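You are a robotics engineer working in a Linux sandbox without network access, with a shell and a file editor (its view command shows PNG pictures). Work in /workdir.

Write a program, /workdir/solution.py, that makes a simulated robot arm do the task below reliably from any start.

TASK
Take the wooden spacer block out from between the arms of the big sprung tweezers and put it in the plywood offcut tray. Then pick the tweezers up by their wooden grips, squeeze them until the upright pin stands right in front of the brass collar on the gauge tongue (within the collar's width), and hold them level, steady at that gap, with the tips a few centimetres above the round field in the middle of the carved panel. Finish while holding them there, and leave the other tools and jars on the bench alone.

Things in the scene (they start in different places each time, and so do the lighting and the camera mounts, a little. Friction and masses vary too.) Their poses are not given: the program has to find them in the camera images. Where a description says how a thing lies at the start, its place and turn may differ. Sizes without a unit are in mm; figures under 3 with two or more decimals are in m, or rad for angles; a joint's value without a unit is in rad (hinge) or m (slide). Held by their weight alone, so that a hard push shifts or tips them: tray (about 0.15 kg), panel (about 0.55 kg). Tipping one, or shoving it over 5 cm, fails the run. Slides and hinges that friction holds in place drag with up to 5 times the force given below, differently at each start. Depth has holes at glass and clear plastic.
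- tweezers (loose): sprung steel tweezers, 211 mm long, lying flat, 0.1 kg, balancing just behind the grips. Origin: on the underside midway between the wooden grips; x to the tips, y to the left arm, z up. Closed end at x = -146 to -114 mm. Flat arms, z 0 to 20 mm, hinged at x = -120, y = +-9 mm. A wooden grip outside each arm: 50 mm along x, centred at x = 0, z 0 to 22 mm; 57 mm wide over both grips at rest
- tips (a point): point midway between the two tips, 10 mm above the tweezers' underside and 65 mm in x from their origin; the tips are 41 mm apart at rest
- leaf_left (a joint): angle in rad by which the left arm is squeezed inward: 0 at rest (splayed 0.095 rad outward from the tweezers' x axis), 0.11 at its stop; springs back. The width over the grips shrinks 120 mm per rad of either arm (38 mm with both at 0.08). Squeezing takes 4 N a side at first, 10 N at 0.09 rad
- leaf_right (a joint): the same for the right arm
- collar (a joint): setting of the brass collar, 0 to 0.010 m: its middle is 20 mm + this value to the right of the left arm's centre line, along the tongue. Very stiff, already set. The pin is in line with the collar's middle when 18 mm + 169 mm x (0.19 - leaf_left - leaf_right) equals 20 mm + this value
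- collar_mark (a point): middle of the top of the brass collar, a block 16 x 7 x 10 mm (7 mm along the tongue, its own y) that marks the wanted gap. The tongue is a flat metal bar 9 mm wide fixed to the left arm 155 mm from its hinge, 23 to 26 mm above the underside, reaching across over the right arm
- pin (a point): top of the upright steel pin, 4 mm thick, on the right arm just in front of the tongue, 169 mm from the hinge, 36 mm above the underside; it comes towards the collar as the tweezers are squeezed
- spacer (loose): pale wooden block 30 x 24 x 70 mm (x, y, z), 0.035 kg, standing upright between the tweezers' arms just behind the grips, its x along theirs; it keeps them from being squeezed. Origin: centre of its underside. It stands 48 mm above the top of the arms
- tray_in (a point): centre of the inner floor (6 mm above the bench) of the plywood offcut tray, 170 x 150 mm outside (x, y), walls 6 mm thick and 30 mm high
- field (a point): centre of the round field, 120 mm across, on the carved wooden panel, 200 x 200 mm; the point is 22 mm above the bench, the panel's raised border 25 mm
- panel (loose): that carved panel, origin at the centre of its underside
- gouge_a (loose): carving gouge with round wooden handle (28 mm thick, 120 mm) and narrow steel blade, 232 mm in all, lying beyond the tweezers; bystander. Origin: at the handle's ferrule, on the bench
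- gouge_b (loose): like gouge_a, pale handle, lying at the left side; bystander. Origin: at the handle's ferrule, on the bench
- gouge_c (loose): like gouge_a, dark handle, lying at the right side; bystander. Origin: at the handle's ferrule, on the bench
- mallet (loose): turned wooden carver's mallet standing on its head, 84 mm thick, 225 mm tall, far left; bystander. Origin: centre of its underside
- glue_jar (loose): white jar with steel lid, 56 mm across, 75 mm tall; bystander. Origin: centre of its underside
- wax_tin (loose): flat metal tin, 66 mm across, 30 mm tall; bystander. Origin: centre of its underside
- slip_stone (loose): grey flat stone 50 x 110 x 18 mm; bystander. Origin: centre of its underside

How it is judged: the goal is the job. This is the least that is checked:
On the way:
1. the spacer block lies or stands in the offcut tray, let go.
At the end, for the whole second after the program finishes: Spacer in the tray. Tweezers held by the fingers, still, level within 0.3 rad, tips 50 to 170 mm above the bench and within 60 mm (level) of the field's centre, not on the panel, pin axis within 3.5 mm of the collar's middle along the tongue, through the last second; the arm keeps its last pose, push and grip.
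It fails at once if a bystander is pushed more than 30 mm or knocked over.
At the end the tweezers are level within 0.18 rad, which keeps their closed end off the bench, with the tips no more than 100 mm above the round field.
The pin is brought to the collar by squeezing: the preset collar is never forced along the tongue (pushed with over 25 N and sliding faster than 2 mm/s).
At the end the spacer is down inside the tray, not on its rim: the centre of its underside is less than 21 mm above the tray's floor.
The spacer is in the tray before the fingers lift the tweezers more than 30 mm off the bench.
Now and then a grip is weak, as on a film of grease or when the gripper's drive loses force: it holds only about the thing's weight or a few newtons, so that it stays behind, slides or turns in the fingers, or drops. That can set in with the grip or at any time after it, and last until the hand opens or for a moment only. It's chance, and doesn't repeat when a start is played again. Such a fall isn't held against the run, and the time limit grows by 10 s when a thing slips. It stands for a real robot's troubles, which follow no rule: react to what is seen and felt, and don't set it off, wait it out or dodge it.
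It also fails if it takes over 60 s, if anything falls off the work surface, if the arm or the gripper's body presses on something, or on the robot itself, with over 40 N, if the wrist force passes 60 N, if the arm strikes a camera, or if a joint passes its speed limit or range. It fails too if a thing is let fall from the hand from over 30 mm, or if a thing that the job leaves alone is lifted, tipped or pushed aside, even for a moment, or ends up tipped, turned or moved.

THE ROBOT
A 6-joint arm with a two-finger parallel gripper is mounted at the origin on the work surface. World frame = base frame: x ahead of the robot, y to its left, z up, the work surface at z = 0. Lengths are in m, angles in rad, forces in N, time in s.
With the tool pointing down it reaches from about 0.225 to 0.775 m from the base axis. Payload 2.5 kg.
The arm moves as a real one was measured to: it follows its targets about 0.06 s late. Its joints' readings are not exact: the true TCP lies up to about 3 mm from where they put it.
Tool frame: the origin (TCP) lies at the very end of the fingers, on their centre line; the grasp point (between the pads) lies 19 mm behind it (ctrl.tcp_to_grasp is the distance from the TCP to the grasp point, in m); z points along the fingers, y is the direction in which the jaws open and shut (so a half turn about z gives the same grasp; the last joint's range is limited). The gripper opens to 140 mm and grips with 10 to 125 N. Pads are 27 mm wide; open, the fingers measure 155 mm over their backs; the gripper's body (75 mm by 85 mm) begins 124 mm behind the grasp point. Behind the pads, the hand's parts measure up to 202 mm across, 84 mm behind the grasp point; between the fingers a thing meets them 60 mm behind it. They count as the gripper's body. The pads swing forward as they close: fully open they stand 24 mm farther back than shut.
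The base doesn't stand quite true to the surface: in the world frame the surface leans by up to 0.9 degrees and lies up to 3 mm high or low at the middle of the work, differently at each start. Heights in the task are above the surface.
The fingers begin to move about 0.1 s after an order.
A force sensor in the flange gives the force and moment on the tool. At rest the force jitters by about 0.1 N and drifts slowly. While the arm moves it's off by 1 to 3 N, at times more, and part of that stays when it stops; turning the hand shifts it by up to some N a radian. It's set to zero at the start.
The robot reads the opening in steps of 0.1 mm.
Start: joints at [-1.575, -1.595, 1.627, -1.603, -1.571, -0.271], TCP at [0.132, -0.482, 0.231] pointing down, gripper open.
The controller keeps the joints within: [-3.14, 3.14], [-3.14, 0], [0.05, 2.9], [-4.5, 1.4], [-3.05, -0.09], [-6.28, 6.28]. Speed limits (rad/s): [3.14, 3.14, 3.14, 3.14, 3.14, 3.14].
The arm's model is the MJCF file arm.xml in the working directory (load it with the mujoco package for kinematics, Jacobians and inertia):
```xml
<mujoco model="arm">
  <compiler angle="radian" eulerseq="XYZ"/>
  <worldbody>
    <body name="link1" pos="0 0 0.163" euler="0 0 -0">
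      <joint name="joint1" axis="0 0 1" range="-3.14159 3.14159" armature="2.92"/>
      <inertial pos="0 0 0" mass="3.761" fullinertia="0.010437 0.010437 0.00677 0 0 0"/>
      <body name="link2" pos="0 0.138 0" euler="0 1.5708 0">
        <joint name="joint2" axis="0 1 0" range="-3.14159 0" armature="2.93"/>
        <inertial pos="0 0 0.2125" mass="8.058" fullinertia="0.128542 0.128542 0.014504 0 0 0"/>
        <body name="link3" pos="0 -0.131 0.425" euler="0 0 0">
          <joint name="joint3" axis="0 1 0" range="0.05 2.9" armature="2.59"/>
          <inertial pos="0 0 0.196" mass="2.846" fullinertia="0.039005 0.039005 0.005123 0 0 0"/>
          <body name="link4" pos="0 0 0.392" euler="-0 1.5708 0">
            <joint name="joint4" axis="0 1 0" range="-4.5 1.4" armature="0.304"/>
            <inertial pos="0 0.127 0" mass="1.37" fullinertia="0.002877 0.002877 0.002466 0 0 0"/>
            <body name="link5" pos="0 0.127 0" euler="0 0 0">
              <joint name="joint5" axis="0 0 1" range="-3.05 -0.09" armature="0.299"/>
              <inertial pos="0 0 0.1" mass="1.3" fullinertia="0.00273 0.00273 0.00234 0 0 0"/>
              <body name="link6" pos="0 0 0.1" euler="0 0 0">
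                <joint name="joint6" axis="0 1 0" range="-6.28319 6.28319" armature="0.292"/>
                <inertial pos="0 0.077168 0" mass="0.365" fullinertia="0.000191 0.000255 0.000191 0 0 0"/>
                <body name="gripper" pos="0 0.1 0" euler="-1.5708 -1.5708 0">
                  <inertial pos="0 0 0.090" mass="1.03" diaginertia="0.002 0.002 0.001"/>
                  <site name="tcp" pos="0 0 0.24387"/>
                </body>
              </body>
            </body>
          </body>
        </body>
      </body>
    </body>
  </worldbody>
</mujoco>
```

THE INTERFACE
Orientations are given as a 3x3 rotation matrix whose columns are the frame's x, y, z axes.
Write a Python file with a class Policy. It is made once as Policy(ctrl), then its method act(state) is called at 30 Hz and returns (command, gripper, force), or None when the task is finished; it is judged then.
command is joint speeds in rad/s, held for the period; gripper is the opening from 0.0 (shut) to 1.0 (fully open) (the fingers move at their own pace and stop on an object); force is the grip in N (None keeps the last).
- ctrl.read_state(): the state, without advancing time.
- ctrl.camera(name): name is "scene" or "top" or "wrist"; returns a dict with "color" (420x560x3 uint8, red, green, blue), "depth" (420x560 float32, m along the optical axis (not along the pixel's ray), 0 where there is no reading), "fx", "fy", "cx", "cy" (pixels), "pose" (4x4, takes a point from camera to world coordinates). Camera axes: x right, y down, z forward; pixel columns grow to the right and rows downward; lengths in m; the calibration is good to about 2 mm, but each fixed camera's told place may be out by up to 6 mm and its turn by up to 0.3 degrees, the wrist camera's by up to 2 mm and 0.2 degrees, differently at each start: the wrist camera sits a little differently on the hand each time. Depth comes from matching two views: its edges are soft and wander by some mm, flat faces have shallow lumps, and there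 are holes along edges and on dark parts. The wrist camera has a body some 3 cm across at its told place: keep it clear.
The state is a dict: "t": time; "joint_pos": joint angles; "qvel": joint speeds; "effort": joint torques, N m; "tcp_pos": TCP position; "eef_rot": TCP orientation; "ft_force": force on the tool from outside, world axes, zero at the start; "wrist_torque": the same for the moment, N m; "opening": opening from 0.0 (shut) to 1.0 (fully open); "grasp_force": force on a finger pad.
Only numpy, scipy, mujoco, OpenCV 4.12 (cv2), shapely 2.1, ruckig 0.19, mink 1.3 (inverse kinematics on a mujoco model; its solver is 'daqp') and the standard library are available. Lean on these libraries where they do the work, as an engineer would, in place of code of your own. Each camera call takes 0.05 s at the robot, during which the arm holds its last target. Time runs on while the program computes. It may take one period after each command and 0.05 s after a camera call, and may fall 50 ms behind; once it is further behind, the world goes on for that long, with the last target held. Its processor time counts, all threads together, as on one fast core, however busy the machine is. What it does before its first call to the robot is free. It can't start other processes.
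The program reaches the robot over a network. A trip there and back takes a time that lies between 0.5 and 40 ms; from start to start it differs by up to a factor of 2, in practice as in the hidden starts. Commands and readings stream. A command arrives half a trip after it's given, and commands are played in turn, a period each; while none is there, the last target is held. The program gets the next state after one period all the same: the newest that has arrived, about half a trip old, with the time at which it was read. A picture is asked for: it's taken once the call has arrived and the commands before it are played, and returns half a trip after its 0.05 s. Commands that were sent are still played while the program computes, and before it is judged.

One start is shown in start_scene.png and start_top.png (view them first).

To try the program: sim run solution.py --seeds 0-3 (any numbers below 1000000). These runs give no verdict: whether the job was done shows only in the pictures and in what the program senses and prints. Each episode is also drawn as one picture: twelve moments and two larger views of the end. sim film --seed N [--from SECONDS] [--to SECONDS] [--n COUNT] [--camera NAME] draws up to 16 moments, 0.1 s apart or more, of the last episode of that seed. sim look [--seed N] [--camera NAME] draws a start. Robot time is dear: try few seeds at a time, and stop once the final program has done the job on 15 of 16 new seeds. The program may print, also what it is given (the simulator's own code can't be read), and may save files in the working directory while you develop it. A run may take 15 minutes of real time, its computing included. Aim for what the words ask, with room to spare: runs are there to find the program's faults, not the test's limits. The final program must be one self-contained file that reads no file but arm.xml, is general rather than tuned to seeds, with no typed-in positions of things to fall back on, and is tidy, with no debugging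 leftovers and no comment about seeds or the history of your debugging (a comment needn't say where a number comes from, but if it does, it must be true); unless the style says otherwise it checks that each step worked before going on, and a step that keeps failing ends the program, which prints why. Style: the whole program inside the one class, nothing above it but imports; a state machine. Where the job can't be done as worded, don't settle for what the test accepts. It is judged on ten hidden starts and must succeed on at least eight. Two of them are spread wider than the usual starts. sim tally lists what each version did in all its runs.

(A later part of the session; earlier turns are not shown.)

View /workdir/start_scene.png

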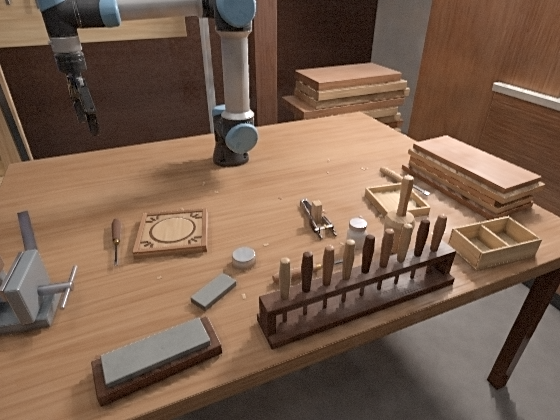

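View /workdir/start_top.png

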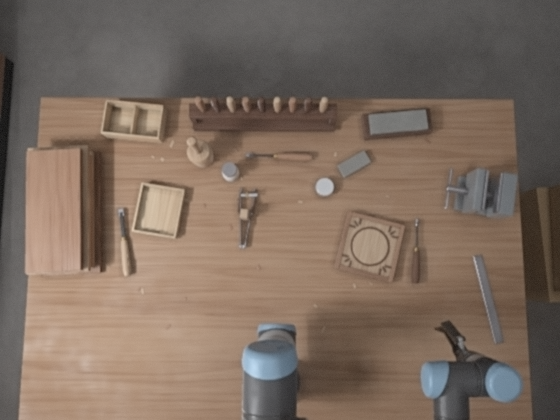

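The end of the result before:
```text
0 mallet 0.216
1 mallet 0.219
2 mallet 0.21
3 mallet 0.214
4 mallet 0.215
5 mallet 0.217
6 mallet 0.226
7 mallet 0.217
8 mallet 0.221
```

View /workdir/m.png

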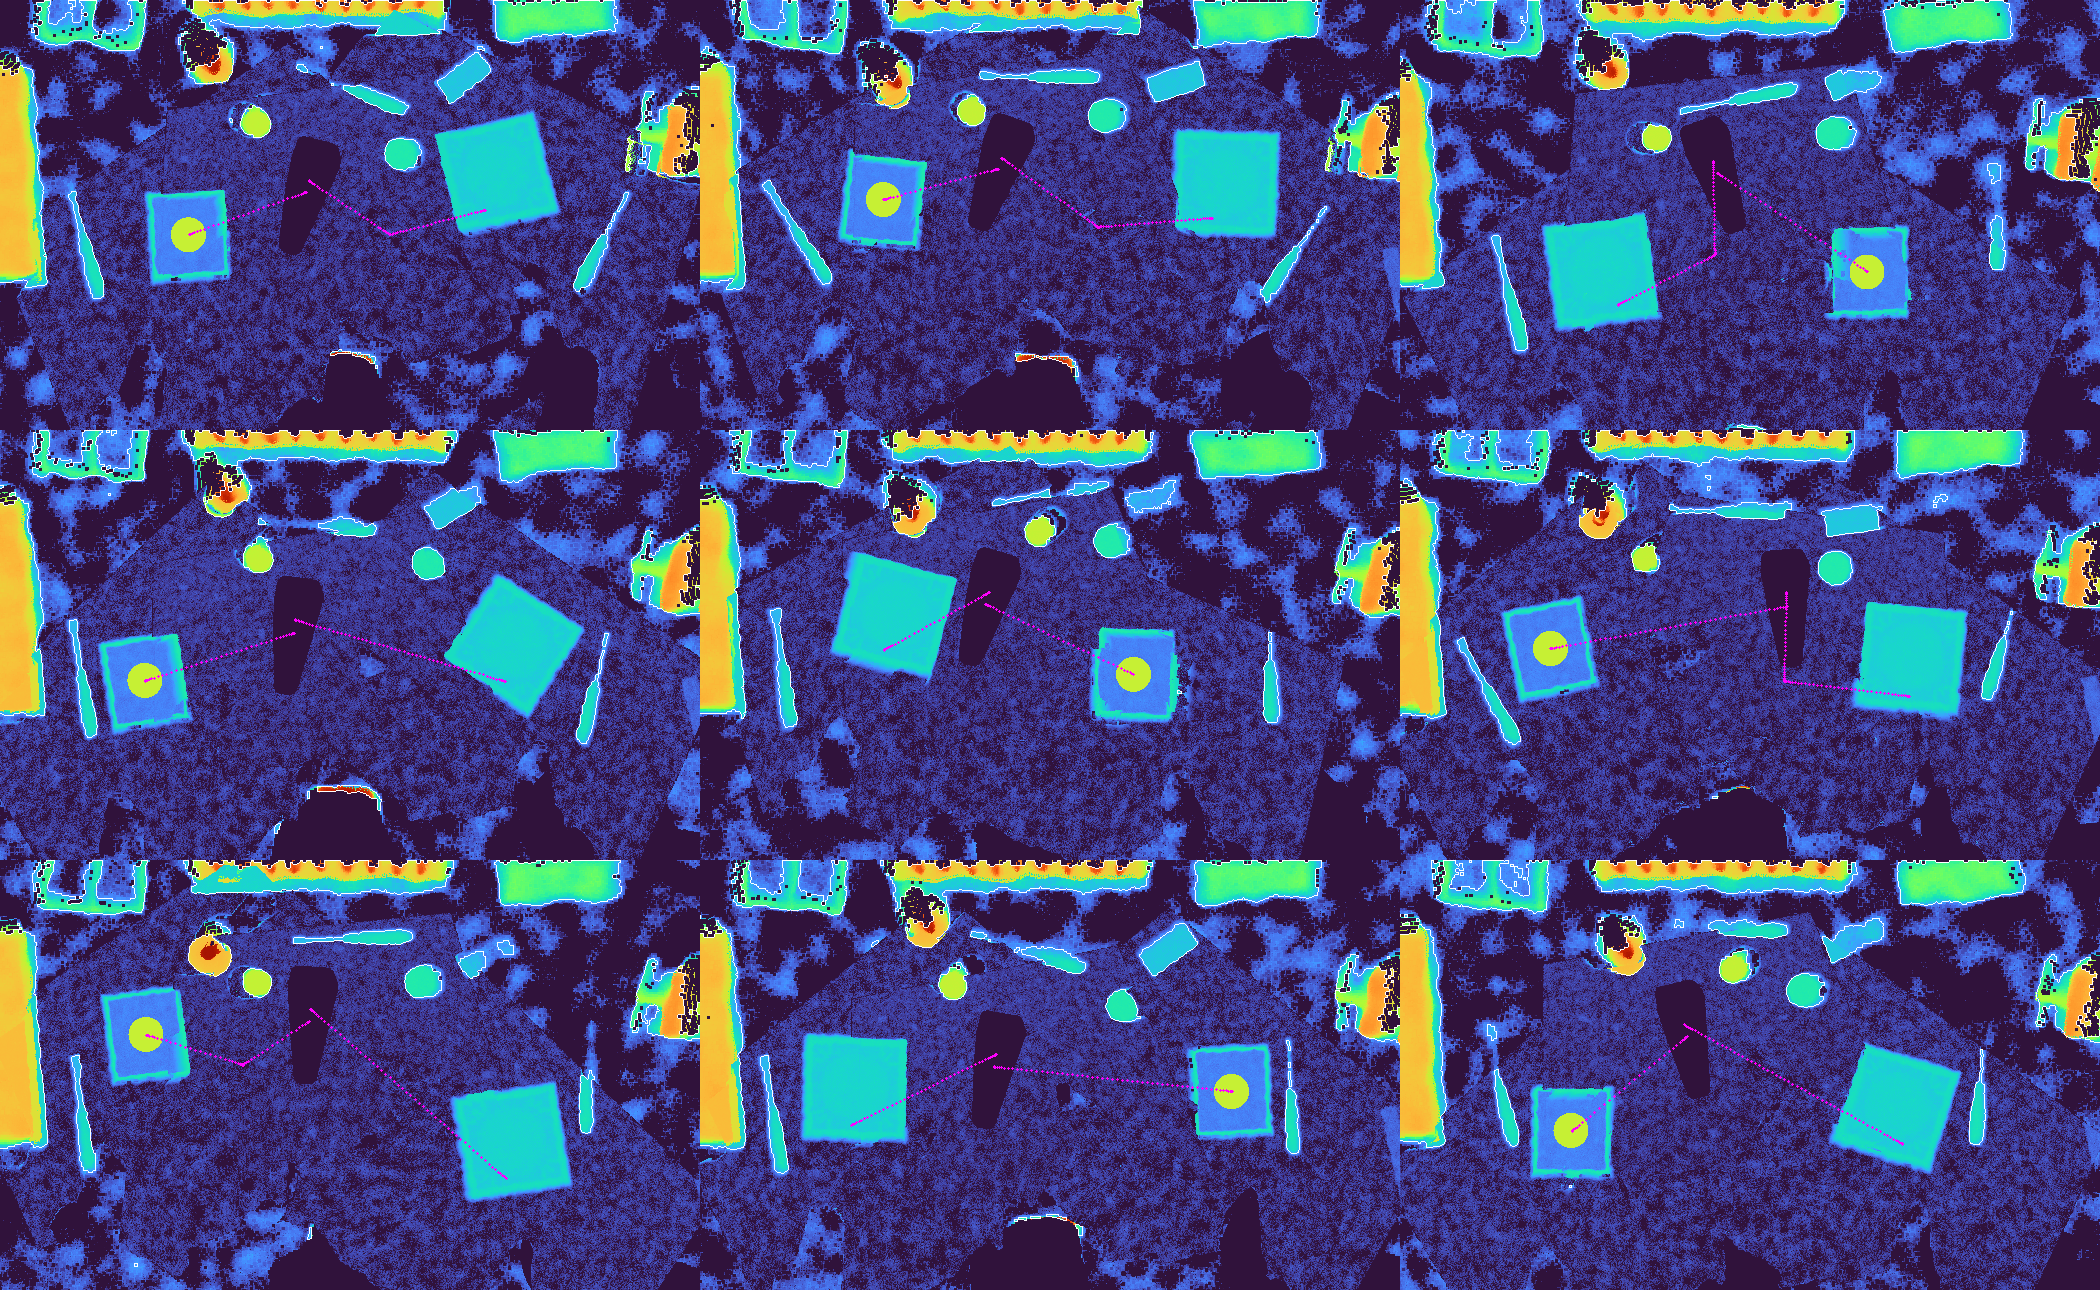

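```bash
cd /workdir; python - <<'E'
from dev.ed import Ed
with Ed() as rep:
    rep('''                     for x in xs for y in ys])
''','''                     for x in xs for y in ys])
    OPEN_HAND = HAND * [1, 1.3, 1]
    HELD_TWEEZERS = np.array([(x, side * y, -0.003) for side in (-1, 0, 1) for x, y in
                              [(-0.137, 0.012), (-0.1, 0.015), (-0.065, 0.015), (-0.03, 0.02),
                               (0.01, 0.025), (0.045, 0.04), (0.075, 0.022)]])
''')
    rep('''    # the fingers
''','''    # the fingers
        self.relief[self.distances((0, 0)) < 0.09] = 0.25      # the arm's base
''')
    rep('''self.SURVEY_HEIGHT)
            self.relief = np.where(np.isnan(view), self.relief, view)
''','''self.SURVEY_HEIGHT)
            self.merge(view)
''')
    rep('''        self.relief = np.where(np.isnan(view), self.relief, view)
''','''        self.merge(view)
''')
    rep('''    def low_relief(self):''','''    def merge(self, view):
        """Take a wrist view into the relief. It may miss the tops of tall things: those stay."""
        self.relief = np.where(np.isnan(view) | (self.relief > 0.1), np.fmax(self.relief, view), view)

    def low_relief(self):''')
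    # spacer
    rep('''        if not (yield from self.descend(grasp["pose"])):''','''        if not (yield from self.descend(grasp["pose"], grasp["tight"])):''')
    rep('''        goals = [self.pose_at(self.tray, self.TRAY_FLOOR + hang, start[3] + turn)
                 for turn in (0.0, -0.5, 0.5, -1.0, 1.0)]
        self.route = self.plan_route(goals, self.CARRY_HEIGHT + hang, load)
''','''        endings = [[self.pose_at(self.tray, self.TRAY_FLOOR + hang, start[3] + turn)]
                   for turn in (0.0, -0.5, 0.5, -1.0, 1.0)]
        self.route = self.plan_route(endings, self.CARRY_HEIGHT + hang, self.HAND, load)
''')
    rep('''        if self.spacer_gone():
            return self.recover("the spacer stayed behind", "let_go_spacer")
        slid = seat - self.spacer_seat()
        if not abs(slid) < 0.006:
            yield from self.touch_down(start[2] + np.nan_to_num(slid, nan=grasp["top"] - hang),
                                       start[2])
            return self.recover("the spacer slid in the fingers", "let_go_spacer")
        grasp["seat"] = seat
        return "carry_spacer"
''','''        slid = grasp["seat"] - self.spacer_seat()
        if self.spacer_gone() or np.isnan(slid):
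            return self.recover("the spacer stayed behind", "let_go_spacer")
        if abs(slid) > 0.006:
            yield from self.touch_down(start[2] + 1.5 * abs(slid), start[2] + max(slid, 0.0),
                                       self.spacer_gone)
            return self.recover("the spacer slid in the fingers", "let_go_spacer")
        return "carry_spacer"
''')
    rep('''        seat = self.spacer_seat()
        yield from self.move(self.route[0]''','''        yield from self.move(self.route[0]''')
    rep('''        if abs(self.opening - grasp["width"]) > 0.012:
''','''        grasp["seat"] = self.spacer_seat()
        if abs(self.opening - grasp["width"]) > 0.012 or np.isnan(grasp["seat"]):
''')
    rep('''        if not self.spacer_gone():
            slid = np.nan_to_num(grasp["seat"] - self.spacer_seat(), nan=0.03)
            floor = self.bench_z(self.pose) + self.TRAY_FLOOR
            hang = self.height_of(grasp["pose"])
            least_hang = max(hang - (grasp["top"] - grasp["tall"]), 0.003)
            yield from self.touch_down(floor + hang + abs(slid), floor + least_hang)
        return "let_go_spacer"
''','''        slid = grasp["seat"] - self.spacer_seat()
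        if self.spacer_gone() or np.isnan(slid):
            return self.recover("the spacer fell over the tray", "let_go_spacer")
        floor = self.bench_z(self.pose) + self.TRAY_FLOOR
        most_hang = self.height_of(grasp["pose"]) + 1.5 * abs(slid)
        least_hang = max(grasp["tall"] - grasp["seat"] + slid, 0.004)
        yield from self.touch_down(floor + max(most_hang, least_hang), floor + least_hang + 0.001,
                                   self.spacer_gone)
        return "let_go_spacer"
''')
    rep('''                floor = self.finger_floor(view, (*xy, yaw), span + spare)
''','''                floor = self.finger_floors(view, (*xy, yaw), span + spare).max()
''')
    rep('''                    best_score = score
                    best = {"pose": self.pose_at(xy, height, yaw), "jaw": span + spare,
                            "width": span, "top": spacer["top"],
                            "tall": 0.07 if standing else 0.024}
''','''                    best_score = score
                    nearby = self.finger_floors(view, (*xy, yaw), span + spare, 0.005).max()
                    best = {"pose": self.pose_at(xy, height, yaw), "jaw": span + spare,
                            "width": span, "tall": 0.07 if standing else 0.024,
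                            "tight": nearby > height}
''')
    rep('''    def finger_floor(self, view, place, jaw):
        """Height of what lies under the fingertips when they open to `jaw` at (x, y, yaw)."""
        tips = np.array([(x, side * (jaw / 2 + y)) for side in (-1, 1)
                         for x in np.arange(-0.016, 0.017, 0.002)
                         for y in np.arange(-0.001, 0.012, 0.002)])
        return np.percentile(np.nan_to_num(self.sample(view, self.to_world(place, tips))), 97)
''','''    def finger_floors(self, view, place, jaw, margin=0.002):
        """Heights under the left and the right fingertip, opened to `jaw` at (x, y, yaw)."""
        tip = np.array([(x, jaw / 2 + y) for x in np.linspace(-0.014 - margin, 0.014 + margin, 17)
                        for y in np.linspace(-margin / 2, 0.009 + margin, 8)])
        tips = self.to_world(place, np.array([tip, tip * [1, -1]]))
        return np.percentile(np.nan_to_num(self.sample(view, tips)), 96, axis=1)
''')
    # tweezers
    rep('''        self.tweezers_grasp = self.plan_tweezers_grasp(view)
        return "grip_tweezers"

    def state_grip_tweezers(self):
        grasp = self.tweezers_grasp
''','''        self.grasp = self.plan_tweezers_grasp(view)
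        if self.grasp["shift"]:
            return self.recover("there is no room for a finger beside the grips", "shift_tweezers")
        return "grip_tweezers"

    def state_shift_tweezers(self):
        """Put the shut fingers between the arms and draw the tweezers off what they lie against."""
        inside = self.grasp["inside"]
        aside = inside.copy()
        aside[:2] += self.grasp["shift"] * self.axes(inside)[:2, 1]
        if self.sample(self.bystanders, self.sweep(aside, self.HELD_TWEEZERS)).any():
            raise self.Failure("the tweezers are hemmed in on both sides")
        self.jaw = 0.0
        yield from self.move(self.with_z(inside, self.pose[2]))
        yield from self.await_jaws()
        if (yield from self.descend(inside, tight=True)):
            yield from self.move(aside, 0.07)
            yield from self.move(aside + 0.2 * (inside - aside))
            self.tweezers[:2] += self.pose[:2] - inside[:2]
        yield from self.let_go(0.0)
        return "find_tweezers"

    def state_grip_tweezers(self):
        grasp = self.grasp["pose"]
''')
    rep('''        if not (yield from self.descend(grasp)):''','''        if not (yield from self.descend(grasp, self.grasp["tight"])):''')
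    rep('''        self.grasp = None           # the planned grasp on the spacer
''','''        self.grasp = None           # the planned grasp on the spacer, later on the tweezers
''')
    rep('''        self.tweezers_grasp = None  # hand pose that takes the tweezers by their grips
''','')
    rep('''        load = np.array([(x, y * half, -0.003) for y in (-1, 0, 1) for x, half in
                         [(-0.137, 0.012), (-0.1, 0.015), (-0.065, 0.015), (-0.03, 0.02),
                          (0.01, 0.025), (0.045, 0.04), (0.075, 0.022)]])
        tips = self.TIPS - self.TCP_ON_GRIPS
        height = self.FIELD_HEIGHT + self.TIPS_OVER_FIELD - tips[2]
        goals = [self.pose_at(self.to_world((*self.panel[:2], yaw), -tips[:2]), height, yaw)
                 for yaw in self.bearing(self.panel) + np.arange(-1.2, 1.3, 0.2)]
        self.route = self.plan_route(goals, max(height, self.height_of(self.pose) + 0.03), load)
''','''        """Plan the way and lift. Coming in tips first, a fall leaves room beside the grips."""
        height = self.FIELD_HEIGHT + self.TIPS_OVER_FIELD - self.HELD_TIPS[2]
        over_panel = np.hypot(*(self.pose - np.r_[self.panel[:2], 0, 0, 0])[:2]) < 0.17
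        endings = [[self.pose_at(self.to_world((*self.panel[:2], yaw),
                                               np.array([-self.HELD_TIPS[0] - short, 0.0])),
                                 height, yaw)
                    for short in ((0.0,) if over_panel else (0.11, 0.0))]
                   for yaw in self.bearing(self.panel) + np.arange(-2.0, 2.1, 0.25)]
        self.route = self.plan_route(endings, max(height, self.height_of(self.pose) + 0.03),
                                     self.HAND, self.HELD_TWEEZERS)
''')
    rep("np.hypot(*(self.pose - np.r_[self.panel[:2], 0, 0, 0])[:2])","np.hypot(*(self.pose[:2] - self.panel[:2]))")
    rep('''    COLLAR_X, COLLAR_TOP''','''    PAD_SWING = 0.002
    HELD_TIPS = TIPS - TCP_ON_GRIPS - [0.0, 0.0, PAD_SWING]
    COLLAR_X, COLLAR_TOP''')
    rep('''grasp[2] + 0.002))    # the pads swing forward''','''grasp[2] + self.PAD_SWING))''')
    rep('''gauge["tips"] - (self.TIPS - self.TCP_ON_GRIPS))''','''gauge["tips"] - self.HELD_TIPS)''')
    rep('''            if np.abs(waypoint - self.pose).max() < 1e-4:
                continue
''','''            if np.abs(waypoint - self.pose).max() < 0.001:
                continue
''')
    rep('''        floor = self.finger_floor(view, pose[[0, 1, 3]], self.JAW_AROUND_GRIPS)
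        if floor > 0.005:
            pose[2] = max(pose[2], self.bench_z(pose) + floor + 0.014 * abs(pitch))
        return pose
''','''        place, height = pose[[0, 1, 3]], self.height_of(pose)
        left, right = self.finger_floors(view, place, self.JAW_AROUND_GRIPS)
        nearby = self.finger_floors(view, place, self.JAW_AROUND_GRIPS + 0.002, 0.006).max()
        blocked = max(left, right) > height + 0.007
        pose[2] += max(0.0, max(left, right) - 0.003 + 0.014 * abs(pitch) - height)
        between = self.finger_floors(view, place, 0.0, 0.0).max()
        return {"pose": pose, "tight": nearby > height + 0.006,
                "shift": 0.036 * np.sign(right - left) if blocked else 0.0,
                "inside": self.pose_at(place, between + 0.005, place[2])}
''')
    rep('''        """The hand pose at the grips, pitched like the tweezers if they lie on something."""''',
        '''        """The grasp at the grips, pitched like the tweezers if they lie on something.

        If a finger has no room, "shift" says how far to draw them to their left from "inside".
        """''')
    # motion
    rep('''    def descend(self, goal):''','''    def descend(self, goal, tight):''')
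    rep('''        pushed = self.push_guard(8.0)
''','''        pushed = self.push_guard(5.0 if tight else 8.0)
''')
    rep('''        near[:3] += 0.028 * self''','''        near[:3] += 0.03 * self''')
    rep('''self.move(goal, 0.05, stop=pushed)))''','''self.move(goal, self.FEEL_SPEED if tight else 0.06, stop=pushed)))''')
    rep('''        yield from self.wait(0.1)
        if clear and not pushed():
            return True
        yield from self.move(self.with_z(self.pose, self.pose[2] + 0.01), 0.1)
        return False
''','''        if clear:
            yield from self.wait(0.1)
        if clear and not pushed():
            return True
        yield from self.move(self.with_z(self.pose, self.pose[2] + 0.01), 0.1)
        return False
''')
    rep('''gone=lambda: False):''','''gone):''')
    rep('''self.with_z(self.pose, lowest), 0.018,''','''self.with_z(self.pose, min(self.pose[2], lowest)), self.FEEL_SPEED,''')
    rep('''    REACH = (''','''    FEEL_SPEED = 0.016
    REACH = (''')
    rep('''        route = self.plan_route([goal], min(height, self.height_of(self.pose)))
        if self.height_of(route[0]) > self.height_of(self.pose) + 0.002:
            yield from self.move(route[0])
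        lowest = self.lowest_height(goal, self.HAND * [1, 1.3, 1])
        if lowest < height - 0.02:
            self.jaw = self.JAW_OPEN
        for waypoint in route[1:-1]:
            yield from self.move(waypoint)
        yield from self.move(self.with_z(goal, max(goal[2], route[-1][2])))
        yield from self.move(self.pose_at(behind, max(height, lowest), yaw))
''','''        route = self.plan_route([[goal]], min(height, self.height_of(self.pose)), self.OPEN_HAND)
        if route[0][2] > self.pose[2] + 0.002:
            yield from self.move(route[0])
        self.jaw = self.JAW_OPEN
        for waypoint in route[1:-1]:
            yield from self.move(waypoint)
        yield from self.move(self.with_z(goal, max(goal[2], route[-1][2])))
        lowest = self.lowest_height(goal, self.OPEN_HAND, self.grown_relief())
        yield from self.move(self.pose_at(behind, max(height, lowest), yaw))
        yield from self.wait(0.07)
''')
    rep('''    def lowest_height(self, poses, body, relief=None):''','''    def lowest_height(self, poses, body, relief):''')
    rep('''        relief = self.grown_relief() if relief is None else relief
''','')
    a=rep.s.index('    def plan_route('); b=rep.s.index('    def clear_spot(')
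    rep(rep.s[a:b],'''    def plan_route(self, endings, height, hand, load=None):
        """Level waypoints from above the present pose through the best of the endings.

        Each ending is a list of poses. The route is short, low but at least at `height`, and
        keeps a load from passing over the bystanders.
        """
        relief = self.grown_relief()
        body = hand if load is None else np.vstack([hand, load])
        room = None if load is None else self.distance_map(self.bystanders)
        start = np.r_[self.pose[:4], 0.0]
        detours = [(0.0, 0.0)] + [(share, shift) for share in (0.1, 0.5)
                                  for shift in (-0.16, -0.08, 0.08)]
        best_cost, best = np.inf, None
        for ending in endings:
            yaw = start[3] + self.wrap(ending[-1][3] - start[3])
            ending = [np.r_[pose[:3], yaw, 0.0] for pose in ending]
            cramped = max(0.0, self.lowest_height(ending[-1], hand[hand[:, 2] > 0], relief)
                          - self.height_of(ending[-1]))
            for share, shift in detours:
                via = start + share * (ending[0] - start)
                via[:2] *= 1 + shift / np.hypot(*via[:2])
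                route = [start, via, *ending] if shift else [start, *ending]
                poses = np.vstack([np.linspace(a, b, 30) for a, b in zip(route, route[1:])])
                steps = np.linalg.norm(np.diff(poses, axis=0) * [1, 1, 0, 0.12, 0], axis=1)
                radii = np.hypot(poses[1:, 0], poses[1:, 1])
                level = max(height, self.lowest_height(poses, body, relief))
                cost = (steps.sum() + 0.1 * len(route) + 5 * level + 30 * cramped
                        + 50 * np.abs(radii - np.clip(radii, *self.REACH)).max())
                if load is not None:
                    gaps = self.sample(room, self.sweep(poses[1:], load)).min(1)
                    cost += 120 * steps @ np.maximum(0.045 - gaps, 0)
                if cost < best_cost:
                    best_cost, best = cost, [self.pose_at(p, level, p[3]) for p in route]
        return best

''')
E
python - <<'E'
s=open('/workdir/dev/tail.py').read()
s=s.replace("def plan_route(s,g,h,load=None):\n        r=super().plan_route(g,h,load)","def plan_route(s,g,h,hand,load=None):\n        r=super().plan_route(g,h,hand,load)")
s=s.replace("        if r is None:\n            k=","        big=np.abs(st['ft_force'][2])>50\n        if (r is None or st['t']>58.5 or big) and not hasattr(s,'dumped'):\n            s.dumped=1\n            k=")
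s=s.replace("    def plan_route","    def plan_tweezers_grasp(s,v):\n        g=super().plan_tweezers_grasp(v); s.trace.append(f\"(h{s.height_of(g['pose'])*1e3:.1f} p{g['pose'][4]:.2f} tight{g['tight']:d} sh{g['shift']})\"); return g\n    def plan_spacer_grasp(s,v,sp):\n        g=super().plan_spacer_grasp(v,sp); s.trace.append(f\"(size{np.round(sp['size'],3)} top{sp['top']:.3f} h{s.height_of(g['pose'])*1e3:.1f} jaw{g['jaw']:.3f} tight{g['tight']:d})\"); return g\n    def plan_route",1)
open('/workdir/dev/tail.py','w').write(s)
E
python dev/mk.py fb lift_spacer,0.5,0.25,28 hold,0.0,0.3,62; sim run dev/fb.py --seeds 12-13
```

```text
seed 12: ran (37.72 s, 1.68 s of it while the program computed)
  peaks (forces smoothed over 0.04 s; joint_speed as a share of its limit): {'wrist_N': 5.29, 'joint_speed': 0.4}
  printed:
    10.3 s: the spacer slid in the fingers
    29.3 s: the grip on the tweezers gave way
    Holding: pin -0.0 mm from the collar's middle, tilt 0.01 rad, tips 45 mm above the field and 0 mm from its centre
    run 10 <panel [0.511 0.39  0.237] 18.3> <tray [ 0.55  -0.306 -0.062] 9.7> inspect@0.8 <tray [ 0.55  -0.308 -0.008] 18.9> <panel [0.502 0.389 0.253] 21.0> find_start@4.4 <tweezers [ 0.63   0.049 -0.204] 10.5> find_spacer@5.7 (size[0.036 0.025] top0.071 h30.8 jaw0.055 tight0) grip_spacer@6.9 lift_spacer@9.2 route[[0.6, 0.06, 0.08, -0.2], [0.55, -0.31, 0.08, -0.2]] FAULT@9.8 let_go_spacer@10.3 find_spacer@11.2 (size[0.073 0.035] top0.064 h35.7 jaw0.065 tight0) grip_spacer@11.8 lift_spacer@15.0 route[[0.61, 0.04, 0.09, -1.39], [0.55, -0.31, 0.09, -1.89]] carry_spacer@15.7 place_spacer@17.3 let_go_spacer@18.6 find_spacer@19.6 find_tweezers@20.1 <tweezers [ 0.63   0.049 -0.201] 12.5> (h1.1 p0.00 tight0 sh0.0) grip_tweezers@22.1 [j44.2 o3.0 t0.03 z8] [j42.2 o0.6 t0.02 z7] lift_tweezers@25.4 route[[0.62, 0.05, 0.06, -0.2], [0.39, 0.24, 0.06, 0.91], [0.46, 0.33, 0.06, 0.91]] [j42.2 o0.5 t0.01 z7] carry_tweezers@26.3 [j42.2 o0.9 t0.01 z7] [j42.2 o0.6 t0.01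 z7] hold@28.9 [j42.2 o0.4 t0.02 z7] FAULT@29.0 [None] set_down@29.3 let_go_tweezers@29.8 find_tweezers@30.7 <tweezers [0.463 0.347 0.834] 12.3> (h26.1 p-0.05 tight0 sh0.0) grip_tweezers@31.3 [j44.2 o3.7 t0.02 z5] [j41.8 o0.1 t0.02 z4] lift_tweezers@34.6 route[[0.46, 0.34, 0.06, 0.83], [0.46, 0.33, 0.06, 0.91]] [j41.8 o-0.3 t0.01 z4] carry_tweezers@35.3 [j41.8 o0.6 t0.01 z4] hold@35.9 [j41.8 o0.3 t0.01 z4] [j41.8 o-0.0 t0.01 z4] done@36.3
seed 13: ran (37.9 s, 1.97 s of it while the program computed)
  peaks (forces smoothed over 0.04 s; joint_speed as a share of its limit): {'wrist_N': 3.65, 'joint_speed': 0.41}
  printed:
    9.9 s: the spacer slid in the fingers
    28.4 s: the grip on the tweezers gave way
    Holding: pin -0.3 mm from the collar's middle, tilt 0.01 rad, tips 45 mm above the field and 0 mm from its centre
    run 11 <panel [0.494 0.273 0.105] 18.6> <tray [ 0.483 -0.411 -0.028] 8.3> inspect@0.8 <tray [ 0.477 -0.409 -0.014] 19.0> <panel [0.481 0.269 0.109] 21.0> find_start@4.2 <tweezers [ 0.577  0.083 -0.148] 10.6> find_spacer@5.3 (size[0.033 0.025] top0.071 h31.0 jaw0.055 tight0) grip_spacer@6.5 lift_spacer@8.8 route[[0.54, 0.09, 0.08, -0.15], [0.48, -0.41, 0.08, -0.15]] FAULT@9.3 let_go_spacer@9.9 find_spacer@10.8 (size[0.034 0.025] top0.071 h30.9 jaw0.055 tight0) grip_spacer@11.4 lift_spacer@13.7 route[[0.55, 0.08, 0.08, -0.15], [0.48, -0.41, 0.08, -0.15]] carry_spacer@14.4 place_spacer@16.5 let_go_spacer@17.6 find_spacer@18.5 find_tweezers@19.1 <tweezers [ 0.576  0.083 -0.148] 12.6> (h0.9 p0.00 tight0 sh0.0) grip_tweezers@20.8 [j44.2 o11.9 t0.03 z7] [j36.1 o-0.1 t0.01 z7] lift_tweezers@24.2 route[[0.57, 0.08, 0.06, -0.15], [0.42, 0.09, 0.06, 1.26], [0.46, 0.2, 0.06, 1.26]] [j36.0 o-0.7 t0.00 z6] carry_tweezers@25.1 [j36.0 o0.1 t0.01 z6] [j36.0 o-0.4 t0.01 z6] hold@28.0 [j36.0 o-0.1 t0.01 z6] FAULT@28.2 [j61.9 o30.2 t0.03 z-14] set_down@28.4 let_go_tweezers@28.9 find_tweezers@29.9 <tweezers [0.469 0.216 1.529] 12.6> find_tweezers@30.5 <tweezers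 [0.47  0.214 1.529] 12.4> (h26.2 p-0.07 tight0 sh0.0) grip_tweezers@31.7 [j44.2 o11.9 t0.03 z5] [j36.1 o0.0 t0.02 z5] lift_tweezers@35.0 route[[0.47, 0.2, 0.06, 1.53], [0.48, 0.2, 0.06, 1.51]] [j36.0 o-0.2 t0.02 z5] carry_tweezers@35.7 [j36.0 o-0.1 t0.01 z4] hold@36.1 [j36.0 o0.1 t0.01 z4] [j36.0 o-0.3 t0.01 z4] done@36.5
seed 12 drawn, picture: /workdir/pics/film_24_12.png
seed 13 drawn, picture: /workdir/pics/film_24_13.png
2 run
```

```bash
cd /workdir; python dev/mk.py fc carry_tweezers,1.9,0.2,60 ; sim run dev/fc.py --seeds 12 | cut -c1-3000
python dev/mk.py fd carry_spacer,0.25,0.25,28 carry_tweezers,0.7,0.06,58; sim run dev/fd.py --seeds 14
python dev/mk.py fe ; cat >> dev/fe.py <<'E'
def carry(s):
    if s.visits['carry_tweezers']>1: return (yield from Base.state_carry_tweezers(s))
    yaw=s.panel[2]+np.round((s.pose[3]-s.panel[2])/(np.pi/2))*np.pi/2; side=np.sign(s.panel[1])
    xy=s.to_world((*s.panel[:2],yaw),np.array([0.,-side*.135]))
    yield from s.move(s.pose_at(xy,.06,yaw+side*.0),.25,.7)
    yield from s.move(s.pose_at(xy,.03,yaw),.1,.7)
    xy=s.to_world((*s.panel[:2],yaw),np.array([0.,-side*.129]))
    yield from s.move(s.pose_at(xy,.03,yaw),.1,.7)
    s.jaw=.06; yield from s.wait(.4)
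    return 'set_down'
Policy.state_carry_tweezers=carry
E
sim run dev/fe.py --seeds 11
```

```text
seed 12: stopped at 58.52 s: the program stopped with an error, or used up its computing time (58.52 s, 3.58 s of it while the program computed)
  peaks (forces smoothed over 0.04 s; joint_speed as a share of its limit): {'wrist_N': 14.3, 'joint_speed': 0.38}
  printed:
    Traceback (most recent call last):
      File "/workdir/dev/fc.py", line 935, in act
        pickle.dump(dict(log=s.log,shots=s.shots,relief=s.relief,by=s.bystanders,panel=s.panel,tray=s.tray),open(f'/workdir/data/run_{k}.pkl','wb'))
        ~~~~~~~~~~~^^^^^^^^^^^^^^^^^^^^^^^^^^^^^^^^^^^^^^^^^^^^^^^^^^^^^^^^^^^^^^^^^^^^^^^^^^^^^^^^^^^^^^^^^^^^^^^^^^^^^^^^^^^^^^^^^^^^^^^^^^^^^^^^^
    OSError: [Errno 27] File too large
    22.2 s: the grip gave way
    27.1 s: the grip on the tweezers gave way
    32.7 s: the pin does not come to the collar
    38.3 s: the pin does not come to the collar
    43.9 s: the pin does not come to the collar
    49.5 s: the pin does not come to the collar
    55.0 s: the pin does not come to the collar
    run 12 <panel [0.511 0.39  0.237] 18.3> <tray [ 0.55  -0.306 -0.062] 9.7> inspect@0.9 <tray [ 0.55  -0.308  0.   ] 19.0> <panel [0.503 0.389 0.258] 21.0> find_start@4.4 <tweezers [ 0.63   0.049 -0.208] 10.8> find_spacer@5.7 (size[0.034 0.027] top0.071 h30.9 jaw0.057 tight0) grip_spacer@7.0 lift_spacer@9.3 route[[0.6, 0.06, 0.08, -0.21], [0.55, -0.31, 0.08, -0.21]] carry_spacer@10.0 place_spacer@11.7 let_go_spacer@12.9 find_spacer@13.9 find_tweezers@14.4 <tweezers [ 0.63   0.049 -0.206] 12.5> (h1.1 p0.00 tight0 sh0.0) grip_tweezers@15.9 [j44.2 o3.3 t0.04 z8] [j41.9 o0.4 t0.03 z8] lift_tweezers@19.2 route[[0.62, 0.05, 0.06, -0.21], [0.39, 0.24, 0.06, 0.91], [0.46, 0.33, 0.06, 0.91]] [j41.9 o-0.2 t0.02 z8] carry_tweezers@20.1 [j41.9 o1.1 t0.01 z7] FAULT@22.0 [j41.2 o-0.6 t0.01 z7] set_down@22.2 let_go_tweezers@22.6 find_tweezers@23.5 <tweezers [0.373 0.255 1.046] 11.1> (h20.8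 p0.11 tight0 sh0.0) grip_tweezers@24.1 [j43.9 o45.8 t0.12 z-22] let_go_tweezers@27.1 find_tweezers@28.2 <tweezers [0.367 0.257 1.15 ] 12.3> (h1.0 p0.00 tight0 sh0.0) grip_tweezers@28.8 [j44.2 o37.9 t0.03 z8] [j32.5 o30.1 t0.01 z6] [j32.5 o30.5 t0.01 z6] [j32.5 o29.6 t0.01 z6] [j32.5 o29.7 t0.02 z7] let_go_tweezers@32.7 find_tweezers@33.8 <tweezers [0.365 0.258 1.157] 12.5> (h1.0 p0.00 tight0 sh0.0) grip_tweezers@34.5 [j44.2 o39.2 t0.02 z7] [j32.5 o31.2 t0.01 z6] [j32.5 o31.4 t0.01 z6] [j32.5 o31.3 t0.02 z7] [j32.5 o31.1 t0.01 z6] let_go_tweezers@38.3 find_tweezers@39.4 <tweezers [0.363 0.259 1.166] 12.6> (h1.0 p0.00 tight0 sh0.0) grip_tweezers@40.1 [j44.2 o40.5 t0.03 z8] [j32.5 o32.3 t0.01 z7] [j32.5 o32.5 t0.02 z7] [j32.5 o32.6 t0.01 z6] [j32.5 o32.5 t0.01 z6] let_go_tweezers@43.9 find_tweezers@45.0 <tweezers [0.361 0.259 1.173] 12.5> (h1.0 p0.00 tight0 sh0.0) grip_tweezers@45.6 [j44.2 o41.4 t0.03 z8] [j32.5 o33.7 t0.01 z6] [j32.5 o33.4 t0.01 z6] [j32.5 o33.2 t0.02 z7] [j32.5 o32.9 t0.01 z6] let_go_tweezers@49.5 find_tweezers@50.6 <tweezers [0.359 0.26  1.182] 12.4> (h1.0 p0.00 tight0 sh0.0) grip_tweezers@51.3 [j44.2 o42.2 t0.04 z8] [j32.5 o34.2 t0.01 z6] [j32.5 o33.9 t0.01 z7] [j32.5 o34.6 t0.02 z7] [j32.5 o34.0 t0.02 z7] let_go_tweezers@55.0 find_tweezers@56.2 <tweezers [0.357 0.261 1.19 ] 12.5> (h1.0 p0.00 tight0 sh0.0) grip_tweezers@56.8
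seed 12 drawn, picture: /workdir/pics/film_25_12.png
1 run
seed 14: ran (42.9 s, 1.63 s of it while the program computed)
  peaks (forces smoothed over 0.04 s; joint_speed as a share of its limit): {'wrist_N': 19.08, 'joint_speed': 0.41}
  printed:
    10.4 s: the spacer fell on the way
    16.2 s: the spacer stayed behind
    31.2 s: the grip gave way
    Holding: pin +0.5 mm from the collar's middle, tilt 0.01 rad, tips 48 mm above the field and 1 mm from its centre
    run 13 <panel [0.509 0.192 1.236] 16.6> <tray [ 0.392 -0.346 -0.019] 9.1> inspect@0.9 <tray [ 0.391 -0.344  0.018] 18.3> <panel [0.504 0.193 1.235] 21.0> find_start@3.8 <tweezers [ 0.547 -0.106  0.27 ] 9.8> find_spacer@5.1 (size[0.034 0.026] top0.071 h31.1 jaw0.056 tight0) grip_spacer@6.5 lift_spacer@8.8 route[[0.51, -0.11, 0.08, 0.27], [0.39, -0.34, 0.08, 0.27]] carry_spacer@9.5 FAULT@9.8 let_go_spacer@10.4 find_spacer@11.4 find_spacer@12.0 (size[0.034 0.024] top0.071 h31.4 jaw0.054 tight0) grip_spacer@13.0 lift_spacer@15.5 route[[0.5, -0.17, 0.08, -0.12], [0.39, -0.34, 0.08, -0.12]] let_go_spacer@16.2 find_spacer@17.2 (size[0.034 0.024] top0.071 h31.4 jaw0.054 tight0) grip_spacer@17.8 lift_spacer@20.0 route[[0.5, -0.17, 0.08, 0.0], [0.39, -0.34, 0.08, 0.0]] carry_spacer@20.8 place_spacer@21.8 let_go_spacer@23.1 find_spacer@24.0 find_tweezers@24.6 <tweezers [ 0.546 -0.107  0.268] 12.3> (h1.0 p0.00 tight0 sh0.0) grip_tweezers@25.8 [j44.2 o6.0 t0.03 z9] [j40.0 o-0.1 t0.03 z8] lift_tweezers@29.1 route[[0.54, -0.11, 0.06, 0.27], [0.47, 0.01, 0.06, 1.36], [0.49, 0.12, 0.06, 1.36]] [j40.0 o0.0 t0.01 z8] carry_tweezers@30.1 FAULT@30.8 set_down@31.2 let_go_tweezers@33.1 find_tweezers@34.2 <tweezers [ 0.491 -0.014  1.057] 12.4> (h1.0 p0.00 tight0 sh0.0) grip_tweezers@34.9 [j44.2 o6.1 t0.04 z9] [j40.0 o0.4 t0.03 z8] lift_tweezers@38.2 route[[0.49, -0.02, 0.06, 1.06], [0.47, 0.01, 0.06, 1.36], [0.49, 0.12, 0.06, 1.36]] [j40.0 o0.5 t0.01 z8] carry_tweezers@39.1 [j40.0 o0.5 t0.01 z8] [j40.0 o0.4 t0.01 z8] hold@41.1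 [j40.0 o0.6 t0.01 z8] [j40.0 o0.5 t0.01 z7] done@41.5
seed 14 drawn, picture: /workdir/pics/film_26_14.png
1 run
seed 11: stopped at 58.23 s: the program stopped with an error, or used up its computing time (58.23 s, 3.27 s of it while the program computed)
  peaks (forces smoothed over 0.04 s; joint_speed as a share of its limit): {'wrist_N': 21.53, 'joint_speed': 0.4}
  printed:
    Traceback (most recent call last):
      File "/workdir/dev/fe.py", line 935, in act
        pickle.dump(dict(log=s.log,shots=s.shots,relief=s.relief,by=s.bystanders,panel=s.panel,tray=s.tray),open(f'/workdir/data/run_{k}.pkl','wb'))
        ~~~~~~~~~~~^^^^^^^^^^^^^^^^^^^^^^^^^^^^^^^^^^^^^^^^^^^^^^^^^^^^^^^^^^^^^^^^^^^^^^^^^^^^^^^^^^^^^^^^^^^^^^^^^^^^^^^^^^^^^^^^^^^^^^^^^^^^^^^^^
    OSError: [Errno 27] File too large
    24.9 s: there is no room for a finger beside the grips
    34.7 s: the pin and the collar are not in sight
    40.2 s: the pin and the collar are not in sight
    45.3 s: the pin and the collar are not in sight
    50.5 s: the tweezers turned in the fingers
    Holding: pin -0.4 mm from the collar's middle, tilt 0.01 rad, tips 48 mm above the field and 1 mm from its centre
    run 14 <panel [0.431 0.368 0.33 ] 16.8> <tray [ 0.591 -0.246  0.135] 9.0> inspect@0.9 <tray [ 0.593 -0.242  0.134] 19.2> <panel [0.436 0.368 0.346] 21.0> find_start@4.3 <tweezers [ 0.586  0.029 -0.312] 10.6> find_spacer@5.6 (size[0.03  0.025] top0.071 h31.0 jaw0.055 tight0) grip_spacer@6.9 lift_spacer@9.2 route[[0.55, 0.04, 0.08, -0.31], [0.49, -0.09, 0.08, -0.56], [0.59, -0.24, 0.08, -0.81]] carry_spacer@10.0 place_spacer@11.8 let_go_spacer@12.8 find_spacer@13.8 find_tweezers@14.4 <tweezers [ 0.584  0.029 -0.317] 12.6> (h1.0 p0.00 tight0 sh0.0) grip_tweezers@15.7 [j44.2 o7.2 t0.05 z9] [j39.1 o0.3 t0.03 z8] lift_tweezers@19.0 route[[0.58, 0.03, 0.06, -0.32], [0.41, 0.18, 0.06, 1.45], [0.43, 0.29, 0.06, 1.45]] [j39.1 o0.4 t0.02 z7] carry_tweezers@19.9 set_down@22.4 let_go_tweezers@23.2 find_tweezers@24.2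 <tweezers [0.493 0.244 0.331] 12.5> (h23.4 p0.00 tight1 sh-0.035999998450279236) shift_tweezers@24.9 find_tweezers@30.5 <tweezers [0.499 0.221 0.428] 12.5> (h1.0 p0.00 tight0 sh0.0) grip_tweezers@31.3 [j44.2 o70.6 t0.07 z-2] [None] [None] let_go_tweezers@34.7 find_tweezers@35.9 <tweezers [0.498 0.221 0.43 ] 12.6> (h1.0 p0.00 tight0 sh0.0) grip_tweezers@36.5 [j44.2 o8.0 t0.04 z8] [j38.7 o68.2 t0.06 z-2] [None] [None] let_go_tweezers@40.2 find_tweezers@41.4 <tweezers [0.498 0.221 0.433] 12.7> (h1.0 p0.00 tight0 sh0.0) grip_tweezers@42.0 [j44.2 o70.0 t0.05 z-1] [None] [None] let_go_tweezers@45.3 find_tweezers@46.5 <tweezers [0.498 0.222 0.436] 12.5> (h1.0 p0.00 tight0 sh0.0) grip_tweezers@47.2 [j44.2 o69.9 t0.06 z-1] [j32.5 o58.9 t0.11 z-2] let_go_tweezers@50.5 find_tweezers@51.7 <tweezers [0.498 0.222 0.438] 12.6> (h1.0 p0.00 tight0 sh0.0) grip_tweezers@52.3 [j44.2 o7.7 t0.04 z8] [j38.9 o-0.1 t0.03 z7] lift_tweezers@55.6 route[[0.49, 0.22, 0.06, 0.44], [0.39, 0.31, 0.06, 0.95]] [j38.9 o0.1 t0.01 z7] carry_tweezers@56.6 [j38.9 o-0.3 t0.02 z7] hold@57.8 [j38.9 o0.3 t0.02 z7] [j38.9 o-0.4 t0.01 z7] done@58.2
seed 11 drawn, picture: /workdir/pics/film_27_11.png
1 run
```

```bash
cd /workdir; sim film --seed 12 --from 21.9 --to 31.5 --n 16 --camera wrist; python dev/plot.py 13 15 16.4 2
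```

View /workdir/pics/part_2_12.png

```text
picture: /workdir/pics/part_2_12.png
15.06 grip_spacer     z28.2/28.1 xy[ 0.496 -0.168] jaw53.8/53.8 g0.0 F[ 0.6 -0.5 -0.3]
15.12 grip_spacer     z27.9/28.1 xy[ 0.496 -0.168] jaw53.8/53.8 g0.0 F[ 1.3 -0.3 -0.3]
15.19 grip_spacer     z28.0/28.1 xy[ 0.496 -0.169] jaw53.8/0.0 g0.0 F[ 0.7 -0.1 -0.1]
15.26 grip_spacer     z28.1/28.1 xy[ 0.496 -0.169] jaw53.8/0.0 g0.0 F[ 0.6 -0.1  0.4]
15.32 grip_spacer     z28.1/28.1 xy[ 0.496 -0.169] jaw39.9/0.0 g0.0 F[1.1 0.  0.3]
15.39 grip_spacer     z28.1/28.1 xy[ 0.496 -0.169] jaw23.6/0.0 g13.9 F[-0.8  4.  11. ]
15.46 grip_spacer     z28.1/28.1 xy[ 0.496 -0.169] jaw23.6/0.0 g15.0 F[0.9 0.2 1.1]
15.57 lift_spacer     z28.1/28.1 xy[ 0.496 -0.169] jaw23.6/0.0 g15.0 F[ 0.9 -0.1  0.9]
15.64 lift_spacer     z28.4/30.1 xy[ 0.496 -0.168] jaw23.6/0.0 g14.4 F[ 0.8 -0.2 -1.5]
15.71 lift_spacer     z30.9/36.7 xy[ 0.496 -0.168] jaw23.9/0.0 g3.7 F[ 0.2  0.2 -2.3]
15.78 lift_spacer     z37.8/46.3 xy[ 0.496 -0.168] jaw23.9/0.0 g3.0 F[ 0.1  0.7 -2. ]
15.84 lift_spacer     z47.4/56.3 xy[ 0.496 -0.168] jaw23.9/0.0 g2.3 F[ 0.6  0.7 -1.2]
15.91 lift_spacer     z57.5/66.2 xy[ 0.496 -0.169] jaw23.9/0.0 g1.8 F[ 0.7  0.3 -0.9]
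15.97 lift_spacer     z67.3/74.3 xy[ 0.496 -0.169] jaw23.8/0.0 g2.9 F[ 0.3  1.  -0.2]
16.04 lift_spacer     z74.8/77.7 xy[ 0.497 -0.169] jaw3.3/0.0 g0.0 F[-0.3  0.3  1.6]
16.11 lift_spacer     z77.9/77.9 xy[ 0.497 -0.169] jaw0.0/0.0 g0.0 F[1.  0.4 0.9]
16.18 lift_spacer     z78.2/77.9 xy[ 0.496 -0.169] jaw0.0/0.0 g0.0 F[ 0.9  0.1 -0. ]
16.29 let_go_spacer   z78.0/77.9 xy[ 0.496 -0.169] jaw0.0/53.8 g0.0 F[ 0.9  0.  -0.3]
16.36 let_go_spacer   z77.9/77.9 xy[ 0.496 -0.169] jaw5.9/53.8 g0.0 F[ 0.9 -0.  -0.6]
```

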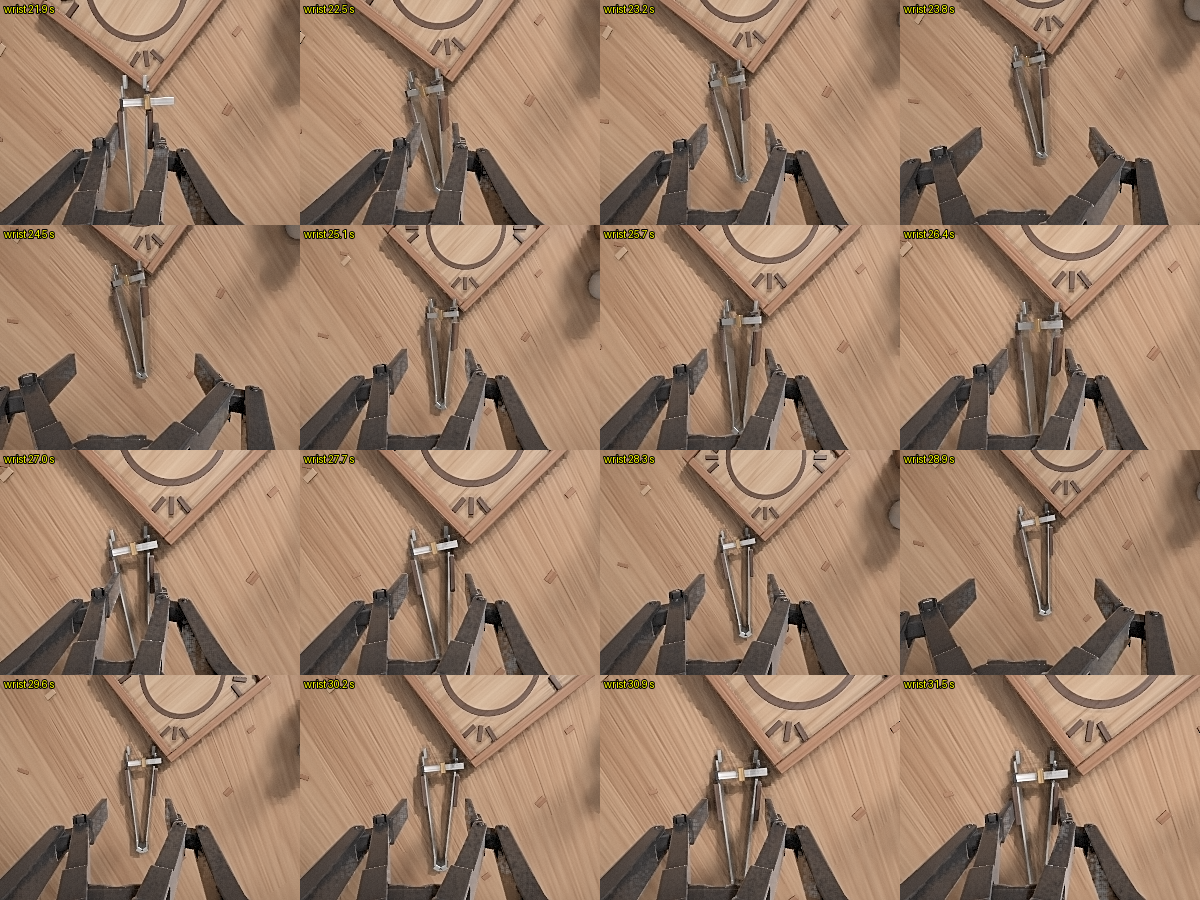

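```bash
cd /workdir; python - <<'E'
from dev.ed import Ed
with Ed() as rep:
    a=rep.s.index('        near = (shot["depth"] > 0) & (np.abs(y)'); b=rep.s.index('        tips = collar + self.axes')
    rep(rep.s[a:b],'''        near = (shot["depth"] > 0) & (z > -0.01) & (z < 0.065)
        splay = 0.095 - (0.057 - self.opening) / 0.240    # each arm's angle to the x axis
        arm_y = 0.009 + 0.16 * splay

        # The collar is the yellow part of the tongue, 20 to 30 mm right of the left arm.
        ahead = near & (x > 0.026) & (x < 0.062) & (np.abs(y - arm_y + 0.025) < 0.013)
        if ahead.sum() < 200:
            return None
        upper = ahead & (z > np.percentile(z[ahead], 92) - 0.006)
        _, green, blue = np.moveaxis(shot["color"].astype(np.float32), -1, 0)
        yellow = (green - blue) / (green + blue + 20)
        brass = upper & (yellow > np.percentile(yellow[upper], [15, 90]).mean())
        labels, count = ndimage.label(ndimage.binary_opening(brass, np.ones((3, 3))))
        if count == 0:
            return None
        brass = labels == 1 + np.bincount(labels[labels > 0] - 1).argmax()
        collar = np.array([x[brass].mean(), y[brass].mean(), np.median(z[brass])])

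        dx, dy, dz = x - collar[0], y - collar[1], z - collar[2]
        tongue = (near & (np.abs(dx) < 0.003) & (np.abs(dz + 0.004) < 0.005)
                  & (np.abs(dy) > 0.006) & (np.abs(dy) < 0.02))
        arms = near & (np.abs(dx + 0.085) < 0.012) & (np.abs(y) < 0.017) & (dz < 0.005)
        pin = (near & (np.abs(dx - 0.014) < 0.003) & (np.abs(y + arm_y) < 0.007)
               & (np.abs(dz + 0.002) < 0.012))
        if (brass.sum() < 100 or np.ptp(y[brass]) > 0.012
                or tongue.sum() < 100 or arms.sum() < 20 or pin.sum() < 6):
            return None
        rise = (collar[2] - self.COLLAR_TOP) - (np.percentile(z[arms], 85) - self.ARM_TOP)
        pitch = np.arctan2(rise, 0.085)
        roll = np.polyfit(y[tongue], z[tongue], 1)[0]
        offset = collar[1] + 0.014 * splay - np.median(y[pin])
''')
    rep('''        front = underside(np.arange(-0.01, 0.011, 0.002), (-0.026, -0.024, 0.024, 0.026), 0.021)
''','''        grips = [underside(np.arange(-0.01, 0.011, 0.002), side * np.array([0.023, 0.025]), 0.021)
                 for side in (-1, 1)]
''')
    rep('''        pitch = np.arctan2(front - back, 0.134)
        if max(front, back) < 0.005:
''','''        front, pitch = max(min(grips), 0.0), np.arctan2(min(grips) - back, 0.134)
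        if max(front, back) < 0.005:
''')
E
sed -i 's/shots=s.shots,/shots=[c for c in s.shots if c["cam"]=="wrist"][-26:],/' dev/tail.py
cat > dev/off2.py <<'E'
from dev.util import *
import glob,inspect
from solution import Policy
import sys
p=Policy(None)
def prof(frame,ev,arg):
    if ev=='return' and frame.f_code.co_name=='read_gauge': p.loc=dict(frame.f_locals)
for f in sorted(glob.glob('data/run_*.pkl')):
    try: d=pickle.load(open(f,'rb'))
    except Exception: continue
    R=[]
    for c in d['shots']:
        if not c.get('gauge'): continue
        p.sensed=c['st']; p.pose=c['hand']; p.ctrl=type('C',(),{'camera':lambda s,n:c})()
        sys.setprofile(prof); g=p.read_gauge(); sys.setprofile(None); L=p.loc
        if g is None: print('None',f,c['state'],c['st']['opening']*140); continue
        R.append([(g['offset']-c['gauge']['offset'])*1e3,g['tilt'],L['brass'].sum(),np.ptp(L['y'][L['brass']])*1e3,L['tongue'].sum(),L['arms'].sum(),L['pin'].sum(),*np.percentile(L['yellow'][L['upper']],[15,90]),1e3*(np.median(L['y'][L['pin']])+L['arm_y'])])
    R=np.array(R); print(f[5:-4],'\n  ',R.min(0).round(2),'\n  ',R.max(0).round(2))
E
python -c "
import numpy as np; np.set_printoptions(suppress=True,linewidth=200); import dev.off2"
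```

```text
run_0 
   [ -0.07   0.   250.     6.56 461.   301.    28.    -0.01   0.16  -0.76] 
   [   0.21    0.03  287.      7.65  488.   1445.     47.     -0.01    0.17   -0.47]
run_1 
   [  0.06   0.   260.     6.45 441.   288.    31.     0.     0.17  -1.17] 
   [   0.18    0.03  304.      7.16  496.   1482.     54.      0.      0.18   -0.45]
run_10 
   [ -0.16   0.01 259.     6.52 422.   308.    30.     0.     0.16  -0.33] 
   [   0.1     0.04  321.      7.65  488.   1503.     62.      0.      0.17    0.46]
run_11 
   [ -0.13   0.01 253.     6.6  340.   106.    21.     0.     0.16  -2.26] 
   [   0.3     0.04  319.      8.48  502.   1460.     59.      0.      0.17    3.34]
run_13 
   [ -0.11   0.01 261.     7.05 460.   293.    37.    -0.01   0.16  -0.55] 
   [   0.34    0.04  309.      7.66  485.   1484.     65.      0.      0.17   -0.22]
run_2 
   [ -0.16   0.01 247.     6.51 433.   316.    32.     0.     0.15   1.57] 
   [   0.07    0.02  305.      6.98  479.   1557.     66.      0.      0.15    2.06]
run_3 
   [ -0.06   0.   269.     6.55 459.   290.    27.     0.     0.17  -0.76] 
   [   0.01    0.03  306.      7.69  494.   1470.     57.      0.      0.18   -0.59]
run_4 
   [ -0.27   0.01 259.     6.45 425.   304.    33.    -0.01   0.16  -0.64] 
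   [   0.09    0.03  299.      6.56  474.   1522.     58.     -0.01    0.17    0.05]
run_5 
   [ -0.07   0.01 259.     6.39 467.   296.    29.    -0.     0.17  -1.04] 
   [   0.32    0.05  303.      7.63  501.   1475.     61.     -0.      0.17   -0.5 ]
run_6 
   [ -0.09   0.01 257.     6.6  467.   330.    32.    -0.     0.17  -0.74] 
   [   0.14    0.02  300.      7.22  492.   1511.     71.     -0.      0.18   -0.39]
run_7 
   [ -0.17   0.   256.     6.5  457.   297.    33.    -0.01   0.18  -0.49] 
   [   0.17    0.03  290.      7.1   497.   1530.     59.     -0.      0.18    0.15]
run_8 
   [ -0.08   0.01 271.     5.93 438.   318.    32.     0.     0.18  -0.58] 
   [   0.18    0.03  290.      7.67  485.   1505.     61.      0.      0.18    0.06]
run_9 
   [  0.02   0.02 272.     6.99 434.   325.    31.    -0.     0.17   0.3 ] 
   [   0.3     0.02  315.      7.71  486.   1552.     54.     -0.      0.18    1.38]
```

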